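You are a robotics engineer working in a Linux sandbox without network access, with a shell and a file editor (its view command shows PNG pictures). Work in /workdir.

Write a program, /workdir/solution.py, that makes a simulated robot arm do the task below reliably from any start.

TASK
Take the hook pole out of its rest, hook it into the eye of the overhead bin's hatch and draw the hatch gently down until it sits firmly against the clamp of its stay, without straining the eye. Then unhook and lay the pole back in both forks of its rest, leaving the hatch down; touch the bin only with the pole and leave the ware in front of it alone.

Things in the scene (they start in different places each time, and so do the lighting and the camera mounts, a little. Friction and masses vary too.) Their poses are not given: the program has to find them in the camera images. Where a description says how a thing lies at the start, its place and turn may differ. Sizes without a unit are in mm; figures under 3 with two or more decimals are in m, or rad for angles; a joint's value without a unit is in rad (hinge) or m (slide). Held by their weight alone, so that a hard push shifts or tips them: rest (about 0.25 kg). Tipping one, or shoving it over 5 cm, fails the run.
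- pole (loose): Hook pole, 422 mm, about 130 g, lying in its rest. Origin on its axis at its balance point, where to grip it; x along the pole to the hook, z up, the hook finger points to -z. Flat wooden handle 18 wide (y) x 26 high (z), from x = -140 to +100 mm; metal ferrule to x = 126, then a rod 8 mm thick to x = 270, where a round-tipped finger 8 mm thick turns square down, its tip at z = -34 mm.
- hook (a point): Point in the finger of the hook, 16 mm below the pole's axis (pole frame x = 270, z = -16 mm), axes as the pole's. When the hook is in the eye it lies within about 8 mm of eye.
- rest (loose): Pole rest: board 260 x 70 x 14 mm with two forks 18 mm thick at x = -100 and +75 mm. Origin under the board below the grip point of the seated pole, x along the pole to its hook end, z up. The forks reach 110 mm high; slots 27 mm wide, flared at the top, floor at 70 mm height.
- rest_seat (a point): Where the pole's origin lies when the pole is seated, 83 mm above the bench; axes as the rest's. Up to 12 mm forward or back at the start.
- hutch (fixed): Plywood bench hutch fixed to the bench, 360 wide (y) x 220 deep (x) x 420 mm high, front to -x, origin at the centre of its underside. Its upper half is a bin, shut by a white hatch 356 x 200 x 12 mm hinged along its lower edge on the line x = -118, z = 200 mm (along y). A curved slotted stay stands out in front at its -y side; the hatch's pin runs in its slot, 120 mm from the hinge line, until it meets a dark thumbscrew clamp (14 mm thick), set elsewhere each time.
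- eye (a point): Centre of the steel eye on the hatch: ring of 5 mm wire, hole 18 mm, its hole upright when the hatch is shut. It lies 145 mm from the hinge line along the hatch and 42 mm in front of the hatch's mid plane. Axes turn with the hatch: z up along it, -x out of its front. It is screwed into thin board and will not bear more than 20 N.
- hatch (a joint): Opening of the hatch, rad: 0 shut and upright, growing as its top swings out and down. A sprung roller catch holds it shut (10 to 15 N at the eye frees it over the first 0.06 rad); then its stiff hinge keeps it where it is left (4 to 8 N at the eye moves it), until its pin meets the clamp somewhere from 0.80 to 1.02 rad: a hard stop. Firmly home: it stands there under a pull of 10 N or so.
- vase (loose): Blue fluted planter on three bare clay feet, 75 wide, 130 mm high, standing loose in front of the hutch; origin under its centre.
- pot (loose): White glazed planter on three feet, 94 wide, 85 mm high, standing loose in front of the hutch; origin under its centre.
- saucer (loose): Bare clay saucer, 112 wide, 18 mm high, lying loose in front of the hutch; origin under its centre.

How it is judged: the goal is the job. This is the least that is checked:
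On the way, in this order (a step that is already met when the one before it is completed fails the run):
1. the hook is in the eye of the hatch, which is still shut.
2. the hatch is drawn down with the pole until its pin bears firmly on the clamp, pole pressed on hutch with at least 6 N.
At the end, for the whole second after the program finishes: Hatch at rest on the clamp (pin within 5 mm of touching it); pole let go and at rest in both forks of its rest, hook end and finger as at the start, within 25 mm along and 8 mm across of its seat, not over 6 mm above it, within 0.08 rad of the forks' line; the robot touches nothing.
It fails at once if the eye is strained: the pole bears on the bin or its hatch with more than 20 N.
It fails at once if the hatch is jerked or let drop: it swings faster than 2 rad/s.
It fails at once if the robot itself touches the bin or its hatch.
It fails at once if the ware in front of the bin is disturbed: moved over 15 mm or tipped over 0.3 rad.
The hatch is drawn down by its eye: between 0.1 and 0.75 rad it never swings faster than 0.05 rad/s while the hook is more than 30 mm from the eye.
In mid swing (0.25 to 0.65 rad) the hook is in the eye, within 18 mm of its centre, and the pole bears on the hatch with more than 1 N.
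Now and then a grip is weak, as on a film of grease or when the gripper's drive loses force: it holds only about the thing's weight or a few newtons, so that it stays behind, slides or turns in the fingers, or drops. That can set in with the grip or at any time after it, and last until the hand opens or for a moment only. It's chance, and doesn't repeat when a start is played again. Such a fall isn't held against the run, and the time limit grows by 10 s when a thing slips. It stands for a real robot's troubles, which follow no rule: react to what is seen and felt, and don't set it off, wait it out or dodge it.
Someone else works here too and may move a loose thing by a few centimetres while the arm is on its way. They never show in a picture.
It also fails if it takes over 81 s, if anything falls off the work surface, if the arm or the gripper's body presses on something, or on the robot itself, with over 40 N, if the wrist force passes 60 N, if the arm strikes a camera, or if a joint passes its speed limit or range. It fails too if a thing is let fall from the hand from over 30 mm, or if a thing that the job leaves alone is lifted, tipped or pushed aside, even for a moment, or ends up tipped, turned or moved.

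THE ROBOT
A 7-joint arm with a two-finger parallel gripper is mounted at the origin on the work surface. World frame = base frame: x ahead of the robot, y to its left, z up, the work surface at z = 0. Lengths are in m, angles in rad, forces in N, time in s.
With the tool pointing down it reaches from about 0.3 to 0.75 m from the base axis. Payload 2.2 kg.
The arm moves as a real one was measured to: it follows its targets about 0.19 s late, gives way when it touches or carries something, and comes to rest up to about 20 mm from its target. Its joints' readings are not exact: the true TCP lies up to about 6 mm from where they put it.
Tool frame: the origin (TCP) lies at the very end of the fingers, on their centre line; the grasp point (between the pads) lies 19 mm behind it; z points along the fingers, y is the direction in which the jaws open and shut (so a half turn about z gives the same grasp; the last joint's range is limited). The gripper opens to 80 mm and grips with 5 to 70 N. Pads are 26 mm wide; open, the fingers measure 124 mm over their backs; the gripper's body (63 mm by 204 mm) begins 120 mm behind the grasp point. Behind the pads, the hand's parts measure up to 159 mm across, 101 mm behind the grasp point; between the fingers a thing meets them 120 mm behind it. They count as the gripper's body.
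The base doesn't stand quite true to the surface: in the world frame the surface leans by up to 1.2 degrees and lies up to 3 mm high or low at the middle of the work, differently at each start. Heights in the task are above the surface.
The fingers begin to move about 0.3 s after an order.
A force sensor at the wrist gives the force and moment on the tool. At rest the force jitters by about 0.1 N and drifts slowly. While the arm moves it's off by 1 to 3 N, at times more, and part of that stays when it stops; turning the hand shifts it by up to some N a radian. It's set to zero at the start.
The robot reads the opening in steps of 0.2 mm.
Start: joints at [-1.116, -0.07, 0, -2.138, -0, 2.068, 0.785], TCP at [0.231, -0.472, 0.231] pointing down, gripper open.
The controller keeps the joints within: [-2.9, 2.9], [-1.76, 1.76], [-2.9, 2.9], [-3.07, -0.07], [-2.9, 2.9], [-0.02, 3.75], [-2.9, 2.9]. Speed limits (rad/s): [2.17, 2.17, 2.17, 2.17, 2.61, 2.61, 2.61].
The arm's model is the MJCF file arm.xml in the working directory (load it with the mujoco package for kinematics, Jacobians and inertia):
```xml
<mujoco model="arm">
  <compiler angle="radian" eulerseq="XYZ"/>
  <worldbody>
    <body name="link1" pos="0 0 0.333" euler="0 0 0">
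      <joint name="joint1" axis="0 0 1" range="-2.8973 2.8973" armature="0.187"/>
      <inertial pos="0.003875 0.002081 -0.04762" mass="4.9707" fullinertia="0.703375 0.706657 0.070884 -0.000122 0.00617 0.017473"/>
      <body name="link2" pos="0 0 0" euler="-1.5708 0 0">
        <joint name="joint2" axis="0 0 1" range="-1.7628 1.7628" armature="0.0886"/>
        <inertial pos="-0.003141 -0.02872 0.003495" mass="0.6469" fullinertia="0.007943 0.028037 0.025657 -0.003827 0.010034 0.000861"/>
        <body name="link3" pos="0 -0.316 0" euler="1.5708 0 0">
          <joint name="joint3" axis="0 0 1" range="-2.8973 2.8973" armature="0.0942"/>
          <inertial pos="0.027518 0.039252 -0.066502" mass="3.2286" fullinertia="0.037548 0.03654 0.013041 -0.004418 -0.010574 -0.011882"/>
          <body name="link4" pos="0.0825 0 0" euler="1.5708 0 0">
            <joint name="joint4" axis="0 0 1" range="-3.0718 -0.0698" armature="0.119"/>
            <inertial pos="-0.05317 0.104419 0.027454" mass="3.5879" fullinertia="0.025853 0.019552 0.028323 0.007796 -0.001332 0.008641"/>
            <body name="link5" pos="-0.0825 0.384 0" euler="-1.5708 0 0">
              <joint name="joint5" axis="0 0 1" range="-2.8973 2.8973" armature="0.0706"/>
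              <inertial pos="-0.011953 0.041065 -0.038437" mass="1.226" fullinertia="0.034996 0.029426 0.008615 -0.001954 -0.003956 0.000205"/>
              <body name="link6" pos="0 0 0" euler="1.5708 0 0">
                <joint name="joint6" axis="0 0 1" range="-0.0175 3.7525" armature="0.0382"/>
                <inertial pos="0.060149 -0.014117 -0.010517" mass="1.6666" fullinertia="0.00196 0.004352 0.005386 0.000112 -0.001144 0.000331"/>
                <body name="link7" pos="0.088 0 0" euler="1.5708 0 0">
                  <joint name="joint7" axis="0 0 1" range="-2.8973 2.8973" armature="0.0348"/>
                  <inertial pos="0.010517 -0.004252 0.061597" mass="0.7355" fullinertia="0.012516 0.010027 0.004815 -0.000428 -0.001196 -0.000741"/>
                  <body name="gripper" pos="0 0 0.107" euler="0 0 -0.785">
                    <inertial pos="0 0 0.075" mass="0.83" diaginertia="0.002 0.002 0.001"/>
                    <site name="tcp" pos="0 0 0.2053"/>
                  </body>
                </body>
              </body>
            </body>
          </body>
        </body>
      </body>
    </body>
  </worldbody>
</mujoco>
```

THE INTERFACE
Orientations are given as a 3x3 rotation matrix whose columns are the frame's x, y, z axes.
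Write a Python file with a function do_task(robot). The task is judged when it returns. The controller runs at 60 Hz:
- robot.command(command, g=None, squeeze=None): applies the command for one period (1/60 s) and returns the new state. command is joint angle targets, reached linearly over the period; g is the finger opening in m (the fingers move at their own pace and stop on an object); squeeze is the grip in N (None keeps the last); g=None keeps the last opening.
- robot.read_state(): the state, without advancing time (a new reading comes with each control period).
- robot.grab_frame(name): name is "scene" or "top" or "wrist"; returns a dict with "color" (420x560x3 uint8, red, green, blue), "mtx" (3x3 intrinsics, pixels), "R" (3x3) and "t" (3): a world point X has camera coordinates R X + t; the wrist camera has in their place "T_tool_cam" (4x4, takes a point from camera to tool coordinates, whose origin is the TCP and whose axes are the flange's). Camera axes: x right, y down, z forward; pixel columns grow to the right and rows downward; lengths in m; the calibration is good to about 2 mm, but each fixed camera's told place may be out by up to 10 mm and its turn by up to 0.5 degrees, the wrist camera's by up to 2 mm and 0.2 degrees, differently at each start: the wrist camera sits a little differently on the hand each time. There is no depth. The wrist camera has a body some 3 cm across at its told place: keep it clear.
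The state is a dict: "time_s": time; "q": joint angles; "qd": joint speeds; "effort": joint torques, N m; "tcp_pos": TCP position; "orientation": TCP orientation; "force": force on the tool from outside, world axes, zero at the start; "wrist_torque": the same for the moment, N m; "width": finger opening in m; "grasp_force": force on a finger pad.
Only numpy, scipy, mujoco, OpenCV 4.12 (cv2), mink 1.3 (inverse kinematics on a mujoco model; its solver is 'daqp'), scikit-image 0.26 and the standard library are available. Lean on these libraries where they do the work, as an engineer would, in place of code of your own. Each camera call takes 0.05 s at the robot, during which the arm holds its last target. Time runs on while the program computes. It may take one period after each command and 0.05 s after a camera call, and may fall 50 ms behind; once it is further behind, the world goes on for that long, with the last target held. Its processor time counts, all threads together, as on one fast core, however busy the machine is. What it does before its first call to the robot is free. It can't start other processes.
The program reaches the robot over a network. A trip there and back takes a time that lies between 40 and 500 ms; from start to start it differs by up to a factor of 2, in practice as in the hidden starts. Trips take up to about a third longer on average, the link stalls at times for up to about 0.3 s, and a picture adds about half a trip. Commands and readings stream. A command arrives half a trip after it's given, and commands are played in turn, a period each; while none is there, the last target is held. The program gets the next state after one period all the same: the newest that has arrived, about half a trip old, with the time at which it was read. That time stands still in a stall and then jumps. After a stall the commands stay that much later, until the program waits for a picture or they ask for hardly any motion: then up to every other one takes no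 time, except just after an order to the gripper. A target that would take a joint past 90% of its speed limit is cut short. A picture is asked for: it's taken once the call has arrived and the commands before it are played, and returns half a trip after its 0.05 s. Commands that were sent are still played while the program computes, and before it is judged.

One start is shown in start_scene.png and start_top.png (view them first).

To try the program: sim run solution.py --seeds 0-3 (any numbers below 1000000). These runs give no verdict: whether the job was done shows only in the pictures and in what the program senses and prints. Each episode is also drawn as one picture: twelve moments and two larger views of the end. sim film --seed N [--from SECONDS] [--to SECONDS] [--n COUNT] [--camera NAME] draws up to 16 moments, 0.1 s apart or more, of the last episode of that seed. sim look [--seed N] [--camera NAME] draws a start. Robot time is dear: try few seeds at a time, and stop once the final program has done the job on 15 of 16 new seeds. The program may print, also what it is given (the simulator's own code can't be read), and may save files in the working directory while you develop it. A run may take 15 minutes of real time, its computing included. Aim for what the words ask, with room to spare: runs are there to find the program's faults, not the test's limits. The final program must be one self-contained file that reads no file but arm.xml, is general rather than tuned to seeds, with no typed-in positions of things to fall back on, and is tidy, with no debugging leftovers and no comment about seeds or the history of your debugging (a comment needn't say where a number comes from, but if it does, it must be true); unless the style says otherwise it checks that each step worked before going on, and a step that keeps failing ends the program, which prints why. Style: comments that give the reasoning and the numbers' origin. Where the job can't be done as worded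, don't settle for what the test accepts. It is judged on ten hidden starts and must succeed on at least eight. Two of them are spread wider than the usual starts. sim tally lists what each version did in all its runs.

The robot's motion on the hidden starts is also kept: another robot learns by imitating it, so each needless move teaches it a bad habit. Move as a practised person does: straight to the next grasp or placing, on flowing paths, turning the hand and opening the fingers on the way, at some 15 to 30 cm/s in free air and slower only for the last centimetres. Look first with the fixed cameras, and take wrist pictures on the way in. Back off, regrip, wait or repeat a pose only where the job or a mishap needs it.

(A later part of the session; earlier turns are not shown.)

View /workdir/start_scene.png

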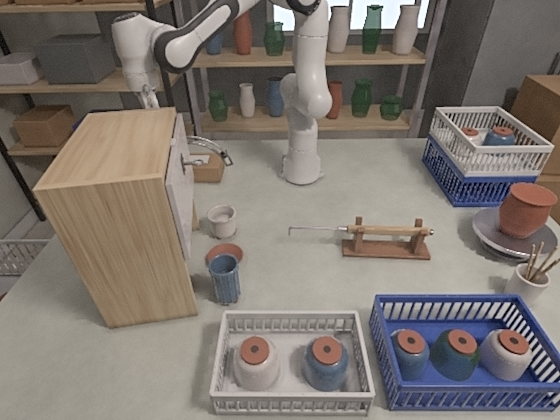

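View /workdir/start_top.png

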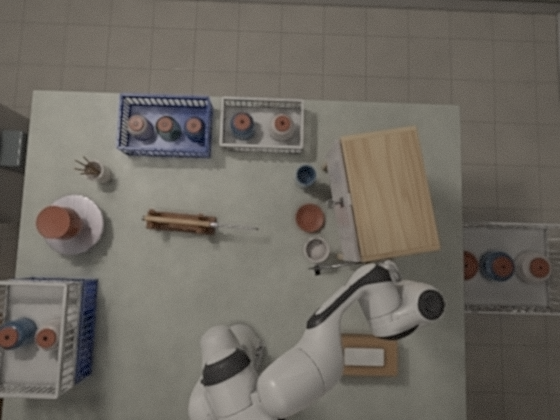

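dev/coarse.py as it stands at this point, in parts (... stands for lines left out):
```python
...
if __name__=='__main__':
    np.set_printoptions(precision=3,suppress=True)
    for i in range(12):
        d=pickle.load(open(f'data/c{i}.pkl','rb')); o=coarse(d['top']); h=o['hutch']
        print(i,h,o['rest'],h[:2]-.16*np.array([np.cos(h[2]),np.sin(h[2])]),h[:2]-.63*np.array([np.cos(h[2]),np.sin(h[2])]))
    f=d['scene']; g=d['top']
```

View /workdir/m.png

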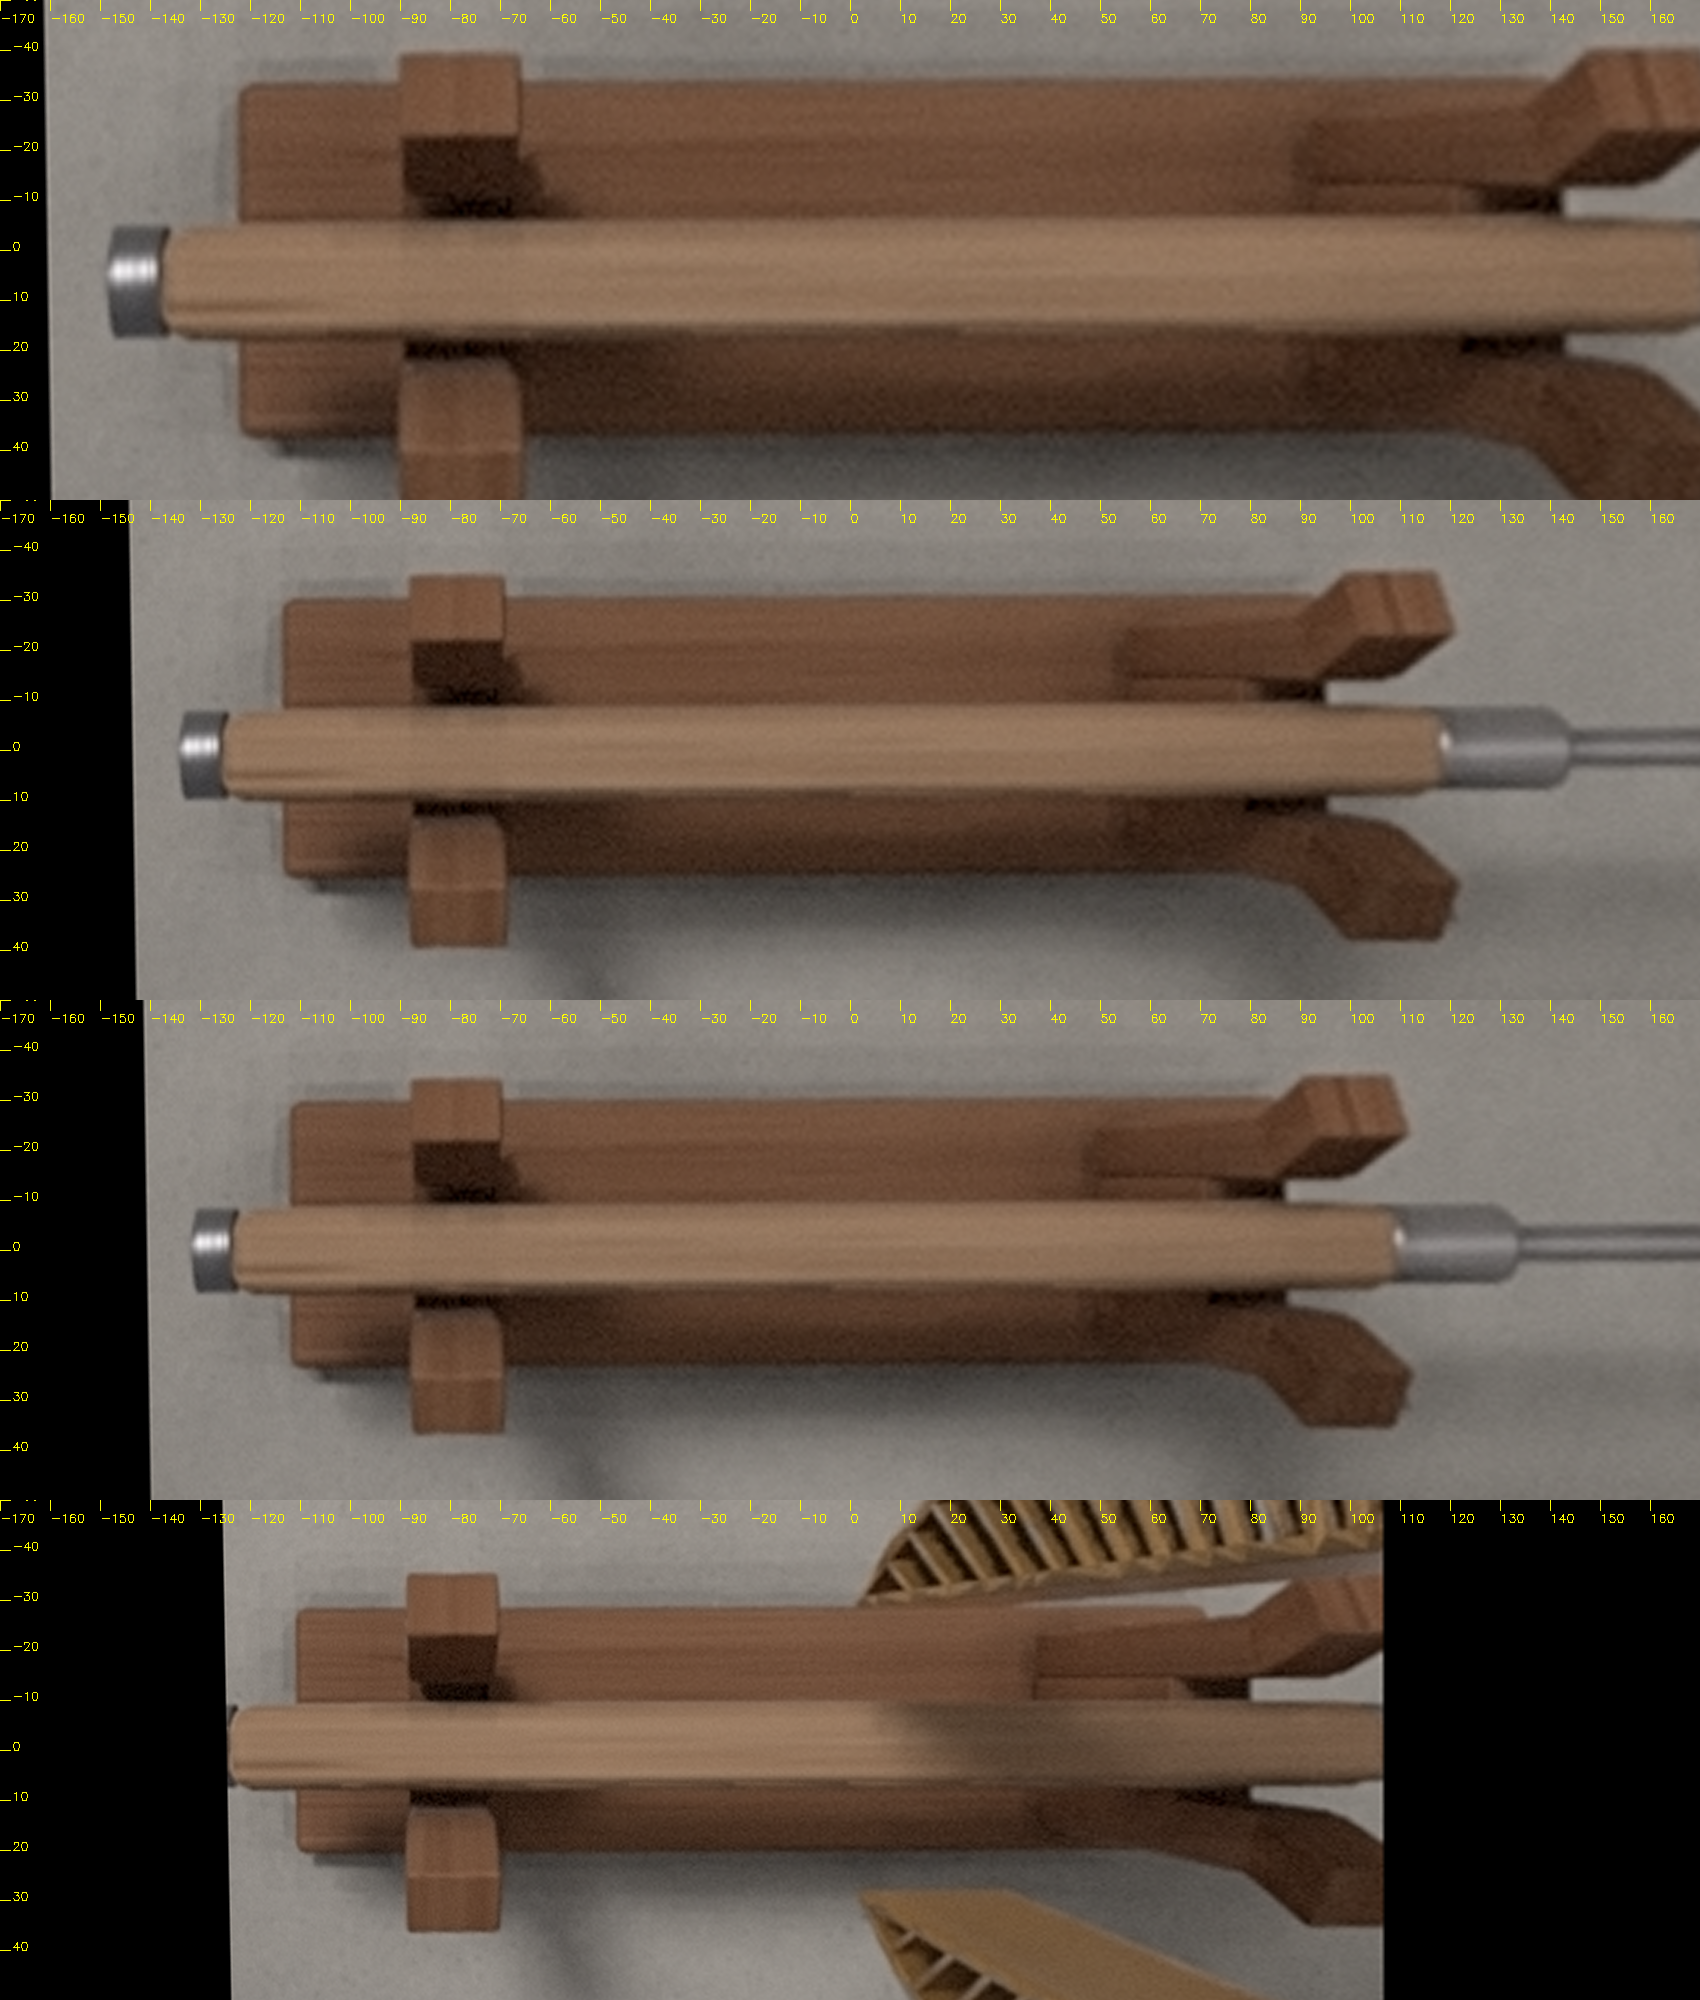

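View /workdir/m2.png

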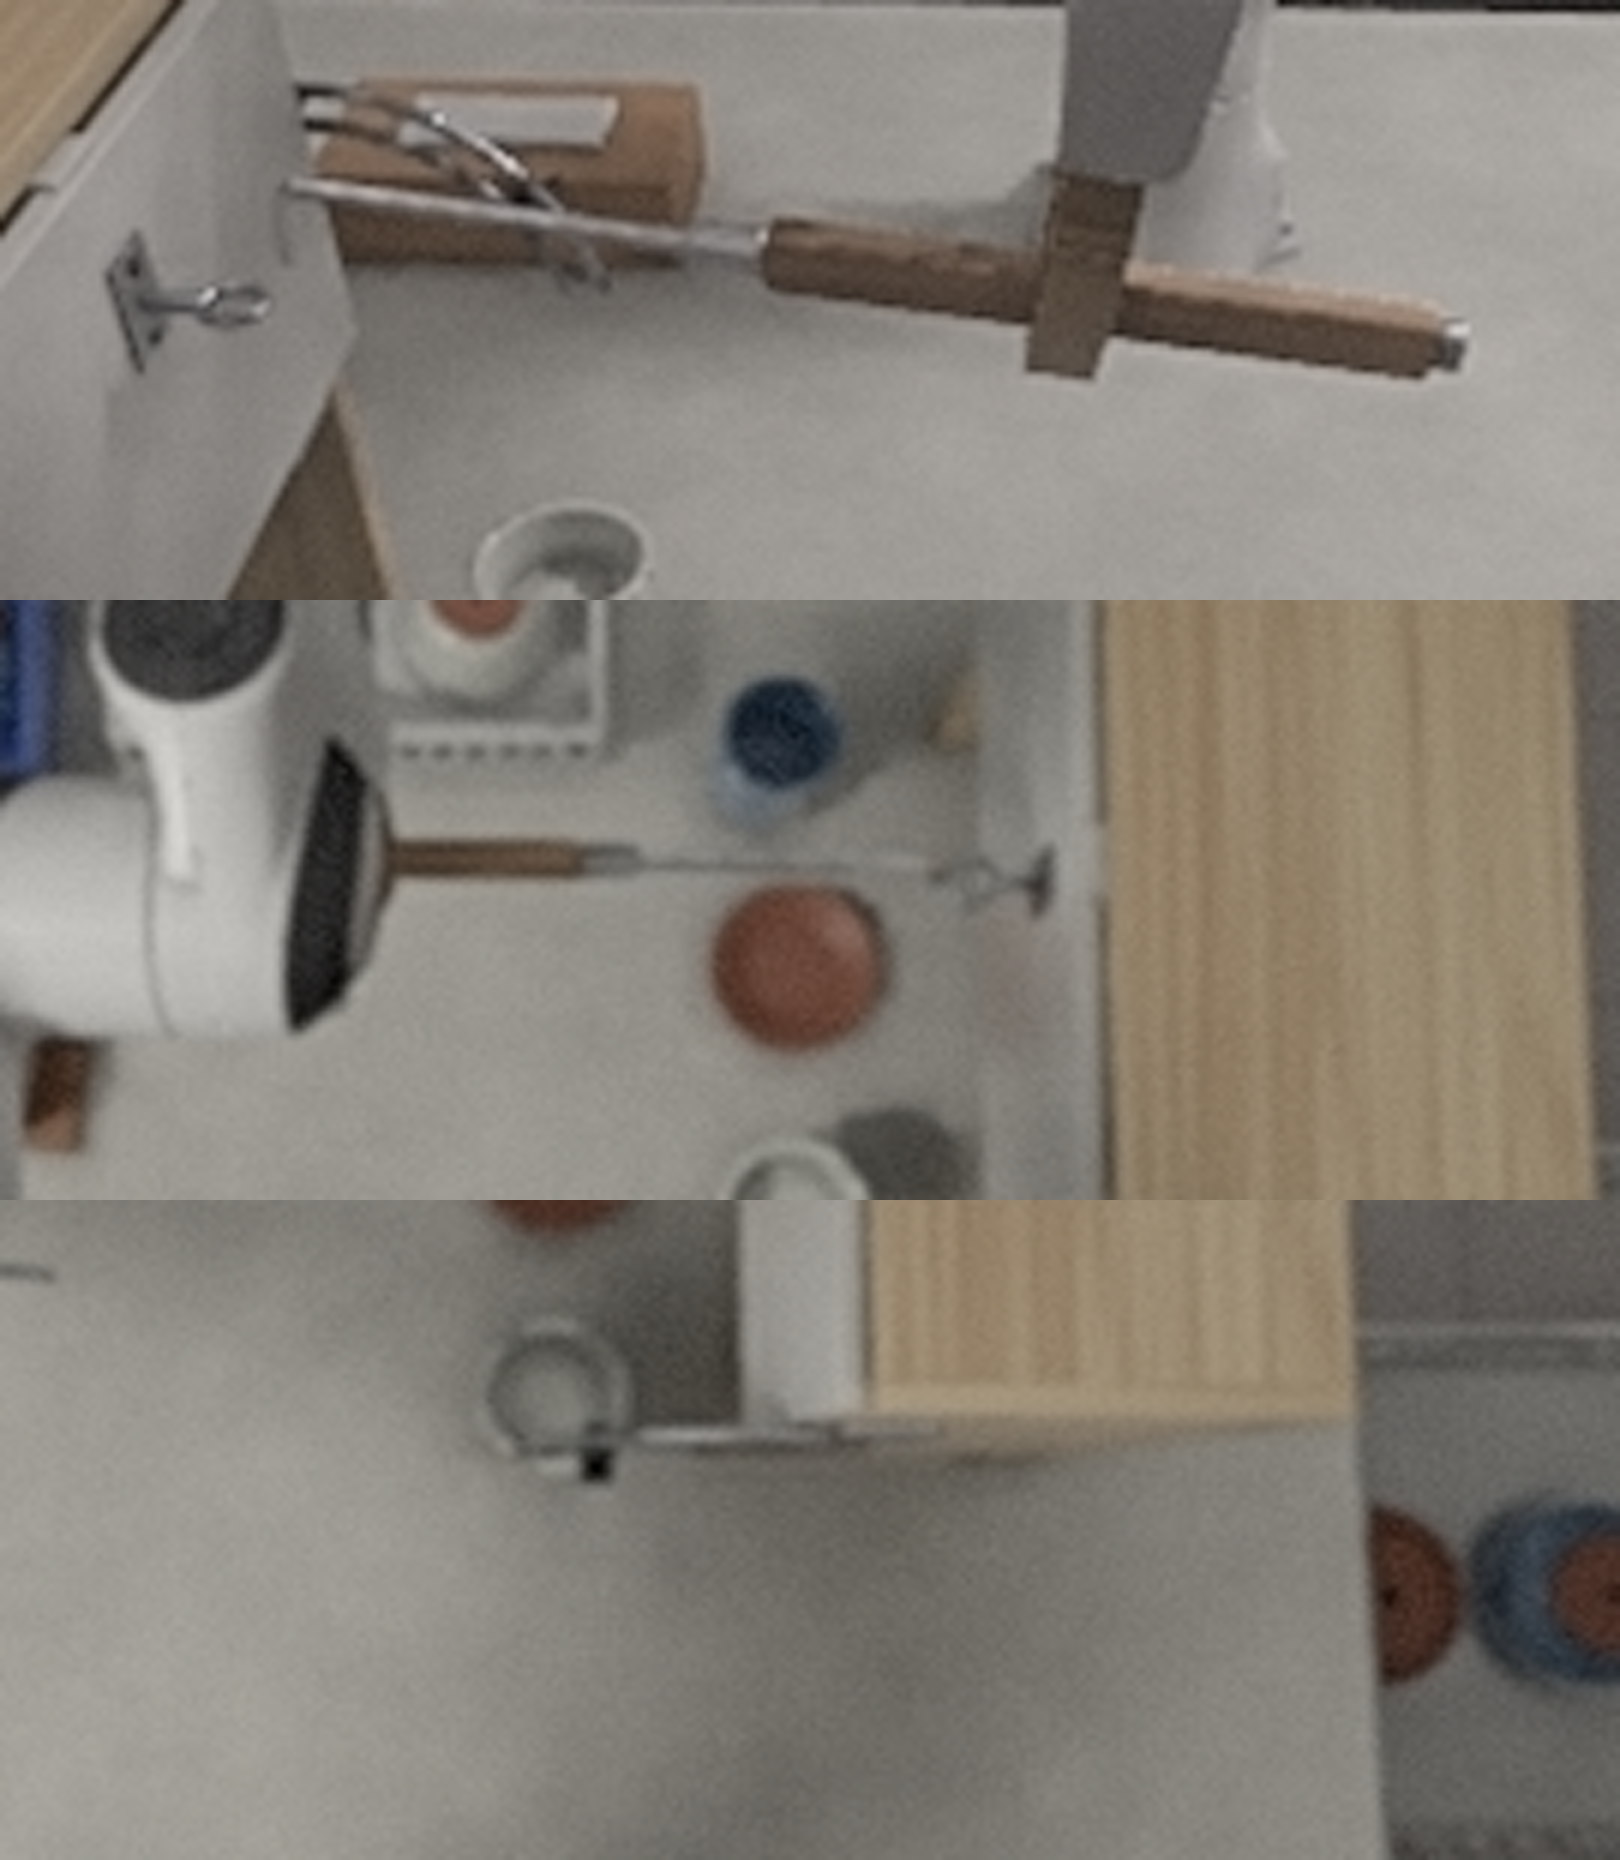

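```bash
cd /workdir; cat > dev/vision.py <<'E'
import itertools

import cv2
import numpy as np
from scipy.spatial.transform import Rotation

# ---------------------------------------------------------------- geometry


def pose(p=(0, 0, 0), yaw=0.0, pitch=0.0, roll=0.0):
    """4x4 pose. A positive pitch raises the x axis."""
    cy, sy, cp, sp, cr, sr = (f(a) for a in (yaw, pitch, roll) for f in (np.cos, np.sin))
    T = np.eye(4)
    T[:3, :3] = (np.array([[cy, -sy, 0], [sy, cy, 0], [0, 0, 1]])
                 @ np.array([[cp, 0, -sp], [0, 1, 0], [sp, 0, cp]])
                 @ np.array([[1, 0, 0], [0, cr, -sr], [0, sr, cr]]))
    T[:3, 3] = p
    return T


def nudge(x):
    """Pose from a shift and a rotation vector."""
    T = np.eye(4)
    T[:3, :3] = cv2.Rodrigues(np.asarray(x[3:6], float))[0]
    T[:3, 3] = x[:3]
    return T


inv = np.linalg.inv
norm = np.linalg.norm


def apply(T, P):
    return np.asarray(P) @ T[:3, :3].T + T[:3, 3]


def heading(T):
    return np.arctan2(T[1, 0], T[0, 0])


def wrap(a):
    return (a + np.pi) % (2 * np.pi) - np.pi


def box(xs, ys, zs):
    return np.array(list(itertools.product(xs, ys, zs)), float)


def prism(xs, section):
    return np.array([(x, y, z) for x in xs for y, z in section])


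# Shapes are lists of convex parts. Sizes are the task's; board thicknesses, the place of
# the rest's board and the flare of its forks were measured in pictures.
HUTCH = [box((-.11, .11), (-.18, .18), (.408, .42)),
         box((-.11, .11), (-.18, -.168), (0, .42)),
         box((-.11, .11), (.168, .18), (0, .42)),
         box((-.11, .11), (-.18, .18), (.19, .202)),
         box((.1, .11), (-.18, .18), (.19, .42))]
HATCH = box((-.006, .006), (-.178, .178), (0, .2))
BOARD_X = -.0125
REST = [box((BOARD_X - .13, BOARD_X + .13), (-.035, .035), (0, .014))]
for _xs in ((-.109, -.091), (.066, .084)):
    REST.append(box(_xs, (-.0245, .0245), (.014, .07)))
    for _s in (-1, 1):
        REST.append(box(_xs, (_s * .0135, _s * .0245), (.07, .09)))
        REST.append(prism(_xs, [(_s * .0135, .091), (_s * .0245, .086), (_s * .0355, .104),
                                (_s * .025, .11)]))
HANDLE = prism((-.14, .1), [(a * y, b * z) for a in (-1, 1) for b in (-1, 1)
                            for y, z in ((.009, .011), (.007, .013))])
HOOK = np.array([.27, 0, -.016])
SEAT = pose((0, 0, .083))
EYE = np.array([-.042, 0, .145])


def hatch_pose(hutch, angle):
    return hutch @ pose((-.118, 0, .2), pitch=angle)


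# ---------------------------------------------------------------- pictures


class View:
    """One picture and the pose T (world to camera) that it was taken from."""

    def __init__(self, frame, T):
        self.K, self.T = frame["mtx"], T
        rgb = frame["color"].astype(np.float32)
        self.light = cv2.GaussianBlur(rgb[..., 1], (0, 0), .6)
        # Wood is redder than the grey bench. Balanced on the picture's median, red minus
        # blue is near zero on anything grey, lit or in shadow.
        thin = rgb[::6, ::6]
        balance = np.median((thin[..., 0] + 1) / (thin[..., 2] + 1))
        self.warm = cv2.GaussianBlur(rgb[..., 0] - float(balance) * rgb[..., 2], (0, 0), .7)
        self.hidden = np.zeros(self.light.shape, np.uint8)

    def pixels(self, P):
        """Pixels of points given in the camera's frame."""
        return P[..., :2] / P[..., 2:] * self.K[0, 0] + self.K[:2, 2]

    def paint(self, mask, P):
        hull = cv2.convexHull(np.round(self.pixels(P) * 8).astype(np.int32))
        cv2.fillConvexPoly(mask, hull, 1, shift=3)

    def hide(self, T, part):
        """Marks what a part at pose T covers as not to be used."""
        self.paint(self.hidden, apply(self.T @ T, part))

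    def usable(self, uv):
        return sample(self.hidden, uv, cv2.INTER_NEAREST, 1) == 0


def sample(image, uv, mode=cv2.INTER_LINEAR, border=0):
    uv = np.asarray(uv, np.float32)
    flat = uv.reshape(len(uv), -1, 2)
    return cv2.remap(image, flat, None, mode, borderValue=border).reshape(uv.shape[:-1])


def find_slab(view, height, size, centre, span, yaws):
    """Coarse search for a level wooden rectangle: wood inside, none in a band around it.
    Returns its pose and a score that is 1 for a perfect match."""
    step, band = .005, .02
    wood = np.clip(view.warm / (view.light + 10) / .12 - 1, -1, 1) * (1 - view.hidden)
    half = np.round(np.array(size) / 2 / step).astype(int)
    rim = int(band / step)
    nx, ny = int(span / step) + half + rim
    best = (-np.inf, None)
    for yaw in yaws:
        T = pose((*centre[:2], height), yaw)
        H = view.K @ (view.T @ T)[:3, [0, 1, 3]] @ np.array(
            [[step, 0, -nx * step], [0, step, -ny * step], [0, 0, 1]])
        flat = cv2.warpPerspective(wood, H, (2 * nx + 1, 2 * ny + 1),
                                   flags=cv2.INTER_LINEAR | cv2.WARP_INVERSE_MAP)
        small, large = 2 * half + 1, 2 * (half + rim) + 1
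        inner = cv2.boxFilter(flat, -1, tuple(small), normalize=False)
        outer = cv2.boxFilter(flat, -1, tuple(large), normalize=False) - inner
        score = (inner / small.prod() - outer / (large.prod() - small.prod())) / 2
        mx, my = half + rim
        _, top, _, (i, j) = cv2.minMaxLoc(score[my:-my, mx:-mx])
        if top > best[0]:
            best = (top, T @ pose(((i + mx - nx) * step, (j + my - ny) * step, -height)))
    return best[1], best[0]


def peak(response, offsets, reach):
    """Sub-pixel place and height of each row's highest peak, nearer ones preferred."""
    rows = np.arange(len(response))
    k = np.argmax(response * np.exp(-.5 * (offsets / reach) ** 2), axis=1)
    k = np.clip(k, 1, len(offsets) - 2)
    k = np.clip(k + np.argmax([response[rows, k + d] for d in (-1, 0, 1)], axis=0) - 1,
                1, len(offsets) - 2)
    a, b, c = (response[rows, k + d] for d in (-1, 0, 1))
    shift = np.clip(.5 * (c - a) / np.maximum(2 * b - a - c, 1e-6), -1, 1)
    return offsets[k] + shift * (offsets[1] - offsets[0]), b


def edge_steps(channel, uv, n, reach):
    """Offset along n at which the channel falls most steeply, and by how much a pixel."""
    offsets = np.arange(-reach - 1.5, reach + 1.6, .5)
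    line = uv[:, None] + offsets[:, None] * n[:, None]
    along = (n[:, ::-1] * (1, -1))[:, None]
    profile = sum(sample(channel, line + d * along) for d in (-1, 0, 1)) / 3
    return peak((profile[:, :-4] - profile[:, 4:]) / 2, offsets[2:-2], reach)


# A cue measures a shape in a view. Given the shape's pose T in the camera's frame it returns
# model points, their image normals, the offsets to what is seen there, and weights.

def outline(parts, covers=(), spacing=4):
    """Cue: the outline of wooden parts against anything that is not wood.
    Covers are parts that merely hide or adjoin them."""
    def cue(view, T, reach):
        filled = np.zeros_like(view.hidden)
        points, normals = [], []
        for part in covers:
            view.paint(filled, apply(T, part))
        for part in parts:
            C = apply(T, part)
            view.paint(filled, C)
            uv = view.pixels(C)
            ring = cv2.convexHull(uv.astype(np.float32), returnPoints=False)[:, 0]
            for a, b in zip(ring, np.roll(ring, -1)):
                d = uv[b] - uv[a]
                length = np.hypot(*d)
                if length > 4:
                    count = int(max(1, min((length - 2) / spacing, 30)))
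                    s = (np.arange(count) + 1) / (count + 1)
                    points.append(part[a] + s[:, None] * (part[b] - part[a]))
                    normals.append(np.tile((d[1] / length, -d[0] / length), (count, 1)))
        P, n = np.vstack(points), np.vstack(normals)
        uv = view.pixels(apply(T, P))
        free = ((sample(filled, uv + 2 * n, cv2.INTER_NEAREST) == 0)
                & (sample(filled, uv + 4 * n, cv2.INTER_NEAREST) == 0)
                & view.usable(uv + 3 * n) & view.usable(uv - 3 * n))
        P, n, uv = P[free], n[free], uv[free]
        if not len(P):
            return P, n, np.zeros(0), np.zeros(0)
        offset, fall = edge_steps(view.warm, uv, n, reach)
        inside, outside = (sample(view.warm, uv + (offset + d)[:, None] * n) for d in (-2.5, 3))
        return P, n, offset, (fall > 2.5) * (inside > 10) * (outside < .4 * inside) * 1.0
    return cue


def rod(view, T, reach):
    """Cue: the pole's steel rod. It may be lighter or darker than its background, or both,
    so what is sought is the band of its width that differs most from both its sides."""
    P = np.array([(x, 0, 0) for x in (.15, .195, .24)])
    run = np.linspace(-.022, .022, 12)[:, None] * (1, 0, 0)
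    C = apply(T, P[:, None] + run)
    uv = view.pixels(C)
    d = uv[-1, -1] - uv[0, 0]
    n = np.array([d[1], -d[0]]) / np.hypot(*d)
    half = int(round(2 * (.004 * view.K[0, 0] / C[1, 0, 2] + 1)))
    side = half + 2
    offsets = np.arange(-2 * reach - side, 2 * reach + side + 1) / 2
    profile = np.median(sample(view.light, uv[:, :, None] + offsets[:, None] * n), axis=1)
    windows = np.lib.stride_tricks.sliding_window_view(profile, 2 * side + 1, axis=1)
    ends = np.minimum(*(np.abs(windows - windows[..., [k]]) for k in (0, -1)))
    taper = np.cos(np.linspace(-1, 1, 2 * side + 1) * np.pi / 2) ** 2
    offset, contrast = peak(ends @ taper / taper.sum(), offsets[side:-side], reach)
    seen = view.usable(uv).mean(axis=1) > .8
    return P[seen], np.tile(n, (seen.sum(), 1)), offset[seen], np.clip(contrast[seen] - 2, 0, 4)


def handle_top(view, T, reach):
    """Cue: the long edges of the pale handle's top, seen against the darker rest."""
    P = box(np.linspace(-.13, .09, 23), (-.0085, .0085), (.012,))
    uv = view.pixels(apply(T, P))
    n = view.pixels(apply(T, P * (1, 1.1, 1))) - uv
    n /= norm(n, axis=1, keepdims=True)
    seen = view.usable(uv + 3 * n) & view.usable(uv - 3 * n)
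    if not seen.any():
        return P[seen], n[seen], np.zeros(0), np.zeros(0)
    offset, fall = edge_steps(view.light, uv[seen], n[seen], reach)
    return P[seen], n[seen], offset, (fall > 3) * 1.0


def fit(terms, spread, reaches):
    """Robust Gauss-Newton fit of parameters x, which start at 0 with the given spreads.
    A term is (view, cue, place), place(x) being the shape's pose in that camera's frame.
    Returns x and, for each term, the share of its model points that were found in place."""
    spread = np.asarray(spread, float)
    x = np.zeros(len(spread))
    for reach in reaches:
        rows, gaps, weights = [], [], []
        for view, cue, place in terms:
            T = place(x)
            P, n, offset, weight = cue(view, T, reach)
            moved = np.array([T] + [place(x + d) for d in np.diag(spread * 1e-3)])
            uv = view.pixels(P @ moved[:, :3, :3].transpose(0, 2, 1) + moved[:, None, :3, 3])
            rows.append(((uv[1:] - uv[0]) * n).sum(axis=2).T * 1e3)
            gaps.append(offset)
            weights.append(weight)
        J, gap, weight = np.vstack(rows), np.hstack(gaps), np.hstack(weights)
        step = np.zeros_like(x)
        for scale in reach * np.array([1, .5, .3, .3]):
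            w = weight / (1 + ((gap - J @ step) / scale) ** 2) ** 2 / max(1, reach / 3) ** 2
            step = np.linalg.solve(J.T * w @ J + np.eye(len(x)), J.T * w @ gap - x / spread)
        x = x + step * spread
    found = [float(np.mean((w > 0) & (np.abs(g - r @ step) < 1.5))) if len(w) else 0.0
             for r, g, w in zip(rows, gaps, weights)]
    return x, found
E
cat > dev/t1.py <<'E'
import sys,pickle,time;sys.path.insert(0,'dev')
from vision import *
np.set_printoptions(precision=3,suppress=True,linewidth=180)
def told(f):
    T=np.eye(4);T[:3,:3]=f['R'];T[:3,3]=f['t'];return T
def survey(scene,top):
    mid=(.55,-.1)
    hutch,s1=find_slab(top,.42,(.22,.36),mid,.6,np.arange(0,np.pi,.1))
    top.hide(hutch,box((-.14,.14),(-.21,.21),(0,.42)))
    rest,s2=find_slab(top,.03,(.26,.07),mid,.6,np.arange(0,np.pi,.1))
    top.hidden[:]=0
    way=hutch[:3,3]-rest[:3,3]
    hutch,rest=(T if T[:3,0]@way>0 else T@pose(yaw=np.pi) for T in (hutch,rest))
    rest=rest@pose((-BOARD_X,0,0))
    bench=lambda x: pose((*mid,x[0]),0,x[1],x[2])@pose((-mid[0],-mid[1],0))
    H=lambda x: bench(x)@hutch@pose((x[3],x[4],0),x[5])
    Rr=lambda x: bench(x)@rest@pose((x[6],x[7],0),x[8])
    Pl=lambda x: Rr(x)@SEAT@pose((x[9],0,0))
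    cams=[lambda x: nudge(x[10:16])@scene.T, lambda x: nudge(x[16:22])@top.T]
    hatch=apply(hatch_pose(np.eye(4),0),HATCH)
    terms=[]
    for v,c in zip((scene,top),cams):
        terms+=[(v,outline(HUTCH),lambda x,c=c:c(x)@H(x)),(v,outline(REST,[HANDLE+[0,0,.083]],2),lambda x,c=c:c(x)@Rr(x)),
                (v,outline([HANDLE],[p-[0,0,.083] for p in REST],2),lambda x,c=c:c(x)@Pl(x)),(v,rod,lambda x,c=c:c(x)@Pl(x))]
    x,found=fit(terms,[.002,.01,.01]+[.03,.03,.1]*2+[.01]+([.005]*3+[.004]*3)*2,(12,8,5,3,2,2))
    return x,found,terms,(s1,s2),H(x),Rr(x),[c(x) for c in cams]
def draw(view,img,terms,x,roi,z=4,extra=(),reach=2):
    im=cv2.resize(img[roi[1]:roi[3],roi[0]:roi[2]],None,fx=z,fy=z,interpolation=cv2.INTER_CUBIC)
    f=lambda p:tuple(np.int32(((p-roi[:2]+.5)*z-.5)*8).tolist())
    for v,cue,pl in terms:
        if v is not view: continue
        P,n,o,w=cue(v,pl(x),reach); uv=v.pixels(apply(pl(x),P))
        for a,b,c,d in zip(uv,n,o,w):
            cv2.circle(im,f(a),10,(0,255,0) if d>0 else (255,0,0),-1,shift=3)
            if d>0: cv2.line(im,f(a),f(a+b*c*4),(0,0,255),1,shift=3)
    for p in extra: cv2.circle(im,f(p),6,(255,0,255),-1,shift=3)
    return im
ring=np.array([EYE+[.0115*np.cos(a),.0115*np.sin(a),0] for a in np.arange(0,6.28,.52)])
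if __name__=='__main__':
  out=[];eyes=[]
  for i in range(12):
    d=pickle.load(open(f'data/c{i}.pkl','rb')); t=time.process_time()
    V=[View(d[n],told(d[n])) for n in ('scene','top')]
    x,found,terms,s,H,Rr,C=survey(*V)
    print(i,round(time.process_time()-t,2),np.array(s),np.array(found),x[:3],x[9:]*1000//1)
    e=[v.pixels(apply(c@hatch_pose(H,0),ring)) for v,c in zip(V,C)]
    out.append(np.hstack([draw(V[0],d['scene']['color'],terms,x,(0,90,500,360),3,e[0]),draw(V[1],d['top']['color'],terms,x,(110,60,480,330),3,e[1])]))
    eyes.append(np.hstack([draw(v,d[n]['color'],[],x,tuple(np.int32(np.r_[p.mean(0).round()-20,p.mean(0).round()+20])),8,p) for v,n,p in zip(V,('scene','top'),e)]))
  cv2.imwrite('m.png',np.vstack([out[0],out[7]])[...,::-1])
  cv2.imwrite('m2.png',np.vstack([np.hstack(eyes[i:i+3]) for i in range(0,12,3)])[...,::-1])
E
python dev/t1.py
```

View /workdir/m.png

View /workdir/m2.png

```text
0 0.26 [0.744 0.771] [0.468 1.    0.966 1.    0.719 0.957 1.    0.667] [ 0.001 -0.003  0.011] [-6.  0. -6.  0.  4. -1. -4.  0. -4.  1.  3.  0.  2.]
1 0.23 [0.718 0.83 ] [0.657 0.973 0.892 1.    0.809 0.971 0.5   1.   ] [-0.002 -0.017  0.002] [10. -4.  6.  3. -1. -5. -1. -3.  2.  4. -3. -4.  2.]
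2 0.22 [0.829 0.788] [0.852 1.    0.933 1.    0.785 0.986 1.    1.   ] [-0.     0.003  0.016] [-3.  1.  2.  7. -1.  2. -3.  0. -5. -4.  5.  1.  0.]
3 0.21 [0.787 0.712] [0.758 1.    0.871 1.    0.77  0.955 1.    0.667] [-0.001  0.015  0.003] [-6.  1.  3.  3. -3.  1. -3.  1. -1. -2.  1.  2.  1.]
4 0.22 [0.816 0.75 ] [0.646 1.    0.931 1.    0.786 0.985 1.    0.333] [-0.    -0.009 -0.002] [-6. -2. -4. -3.  4. -2. -4. -2.  0.  6. -1.  1.  2.]
5 0.25 [0.796 0.792] [0.707 1.    0.8   1.    0.677 0.93  0.333 1.   ] [-0.001 -0.001  0.014] [ 9. -1.  0. -2.  2. -4. -6. -1.  2.  5.  0. -1.  5.]
6 0.22 [0.838 0.764] [0.807 0.985 0.931 1.    0.783 0.986 1.    1.   ] [-0.    -0.013 -0.003] [-6.  0.  2. -1.  2. -1. -4. -1.  2.  0. -1.  3.  2.]
7 0.23 [0.745 0.771] [0.741 1.    0.897 0.667 0.683 0.929 1.    1.   ] [-0.     0.004  0.013] [ 1.  2. -2.  2.  1.  1. -2.  2. -3.  3.  2.  1.  0.]
8 0.22 [0.748 0.755] [0.477 1.    0.967 1.    0.735 0.94  1.    0.667] [-0.001 -0.007 -0.005] [ 0.  2.  4.  3. -2. -2.  0.  2.  0.  1. -1.  1.  2.]
9 0.22 [0.667 0.755] [0.626 1.    1.    1.    0.698 0.971 1.    0.667] [-0.002 -0.009 -0.004] [-1. -1.  0.  8.  2. -1. -2. -1. -6.  4.  5.  1.  1.]
10 0.22 [0.734 0.768] [0.578 0.984 0.897 1.    0.779 0.941 0.333 0.333] [-0.001 -0.007  0.004] [ 9.  1.  3.  1.  1.  0. -3.  0.  1.  0.  1.  2.  1.]
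11 0.23 [0.811 0.776] [0.624 1.    0.933 1.    0.7   0.971 0.75  1.   ] [-0.002 -0.001 -0.008] [ 3. -2.  3.  2. -2. -4. -1. -2.  0.  5. -1. -1.  2.]
```

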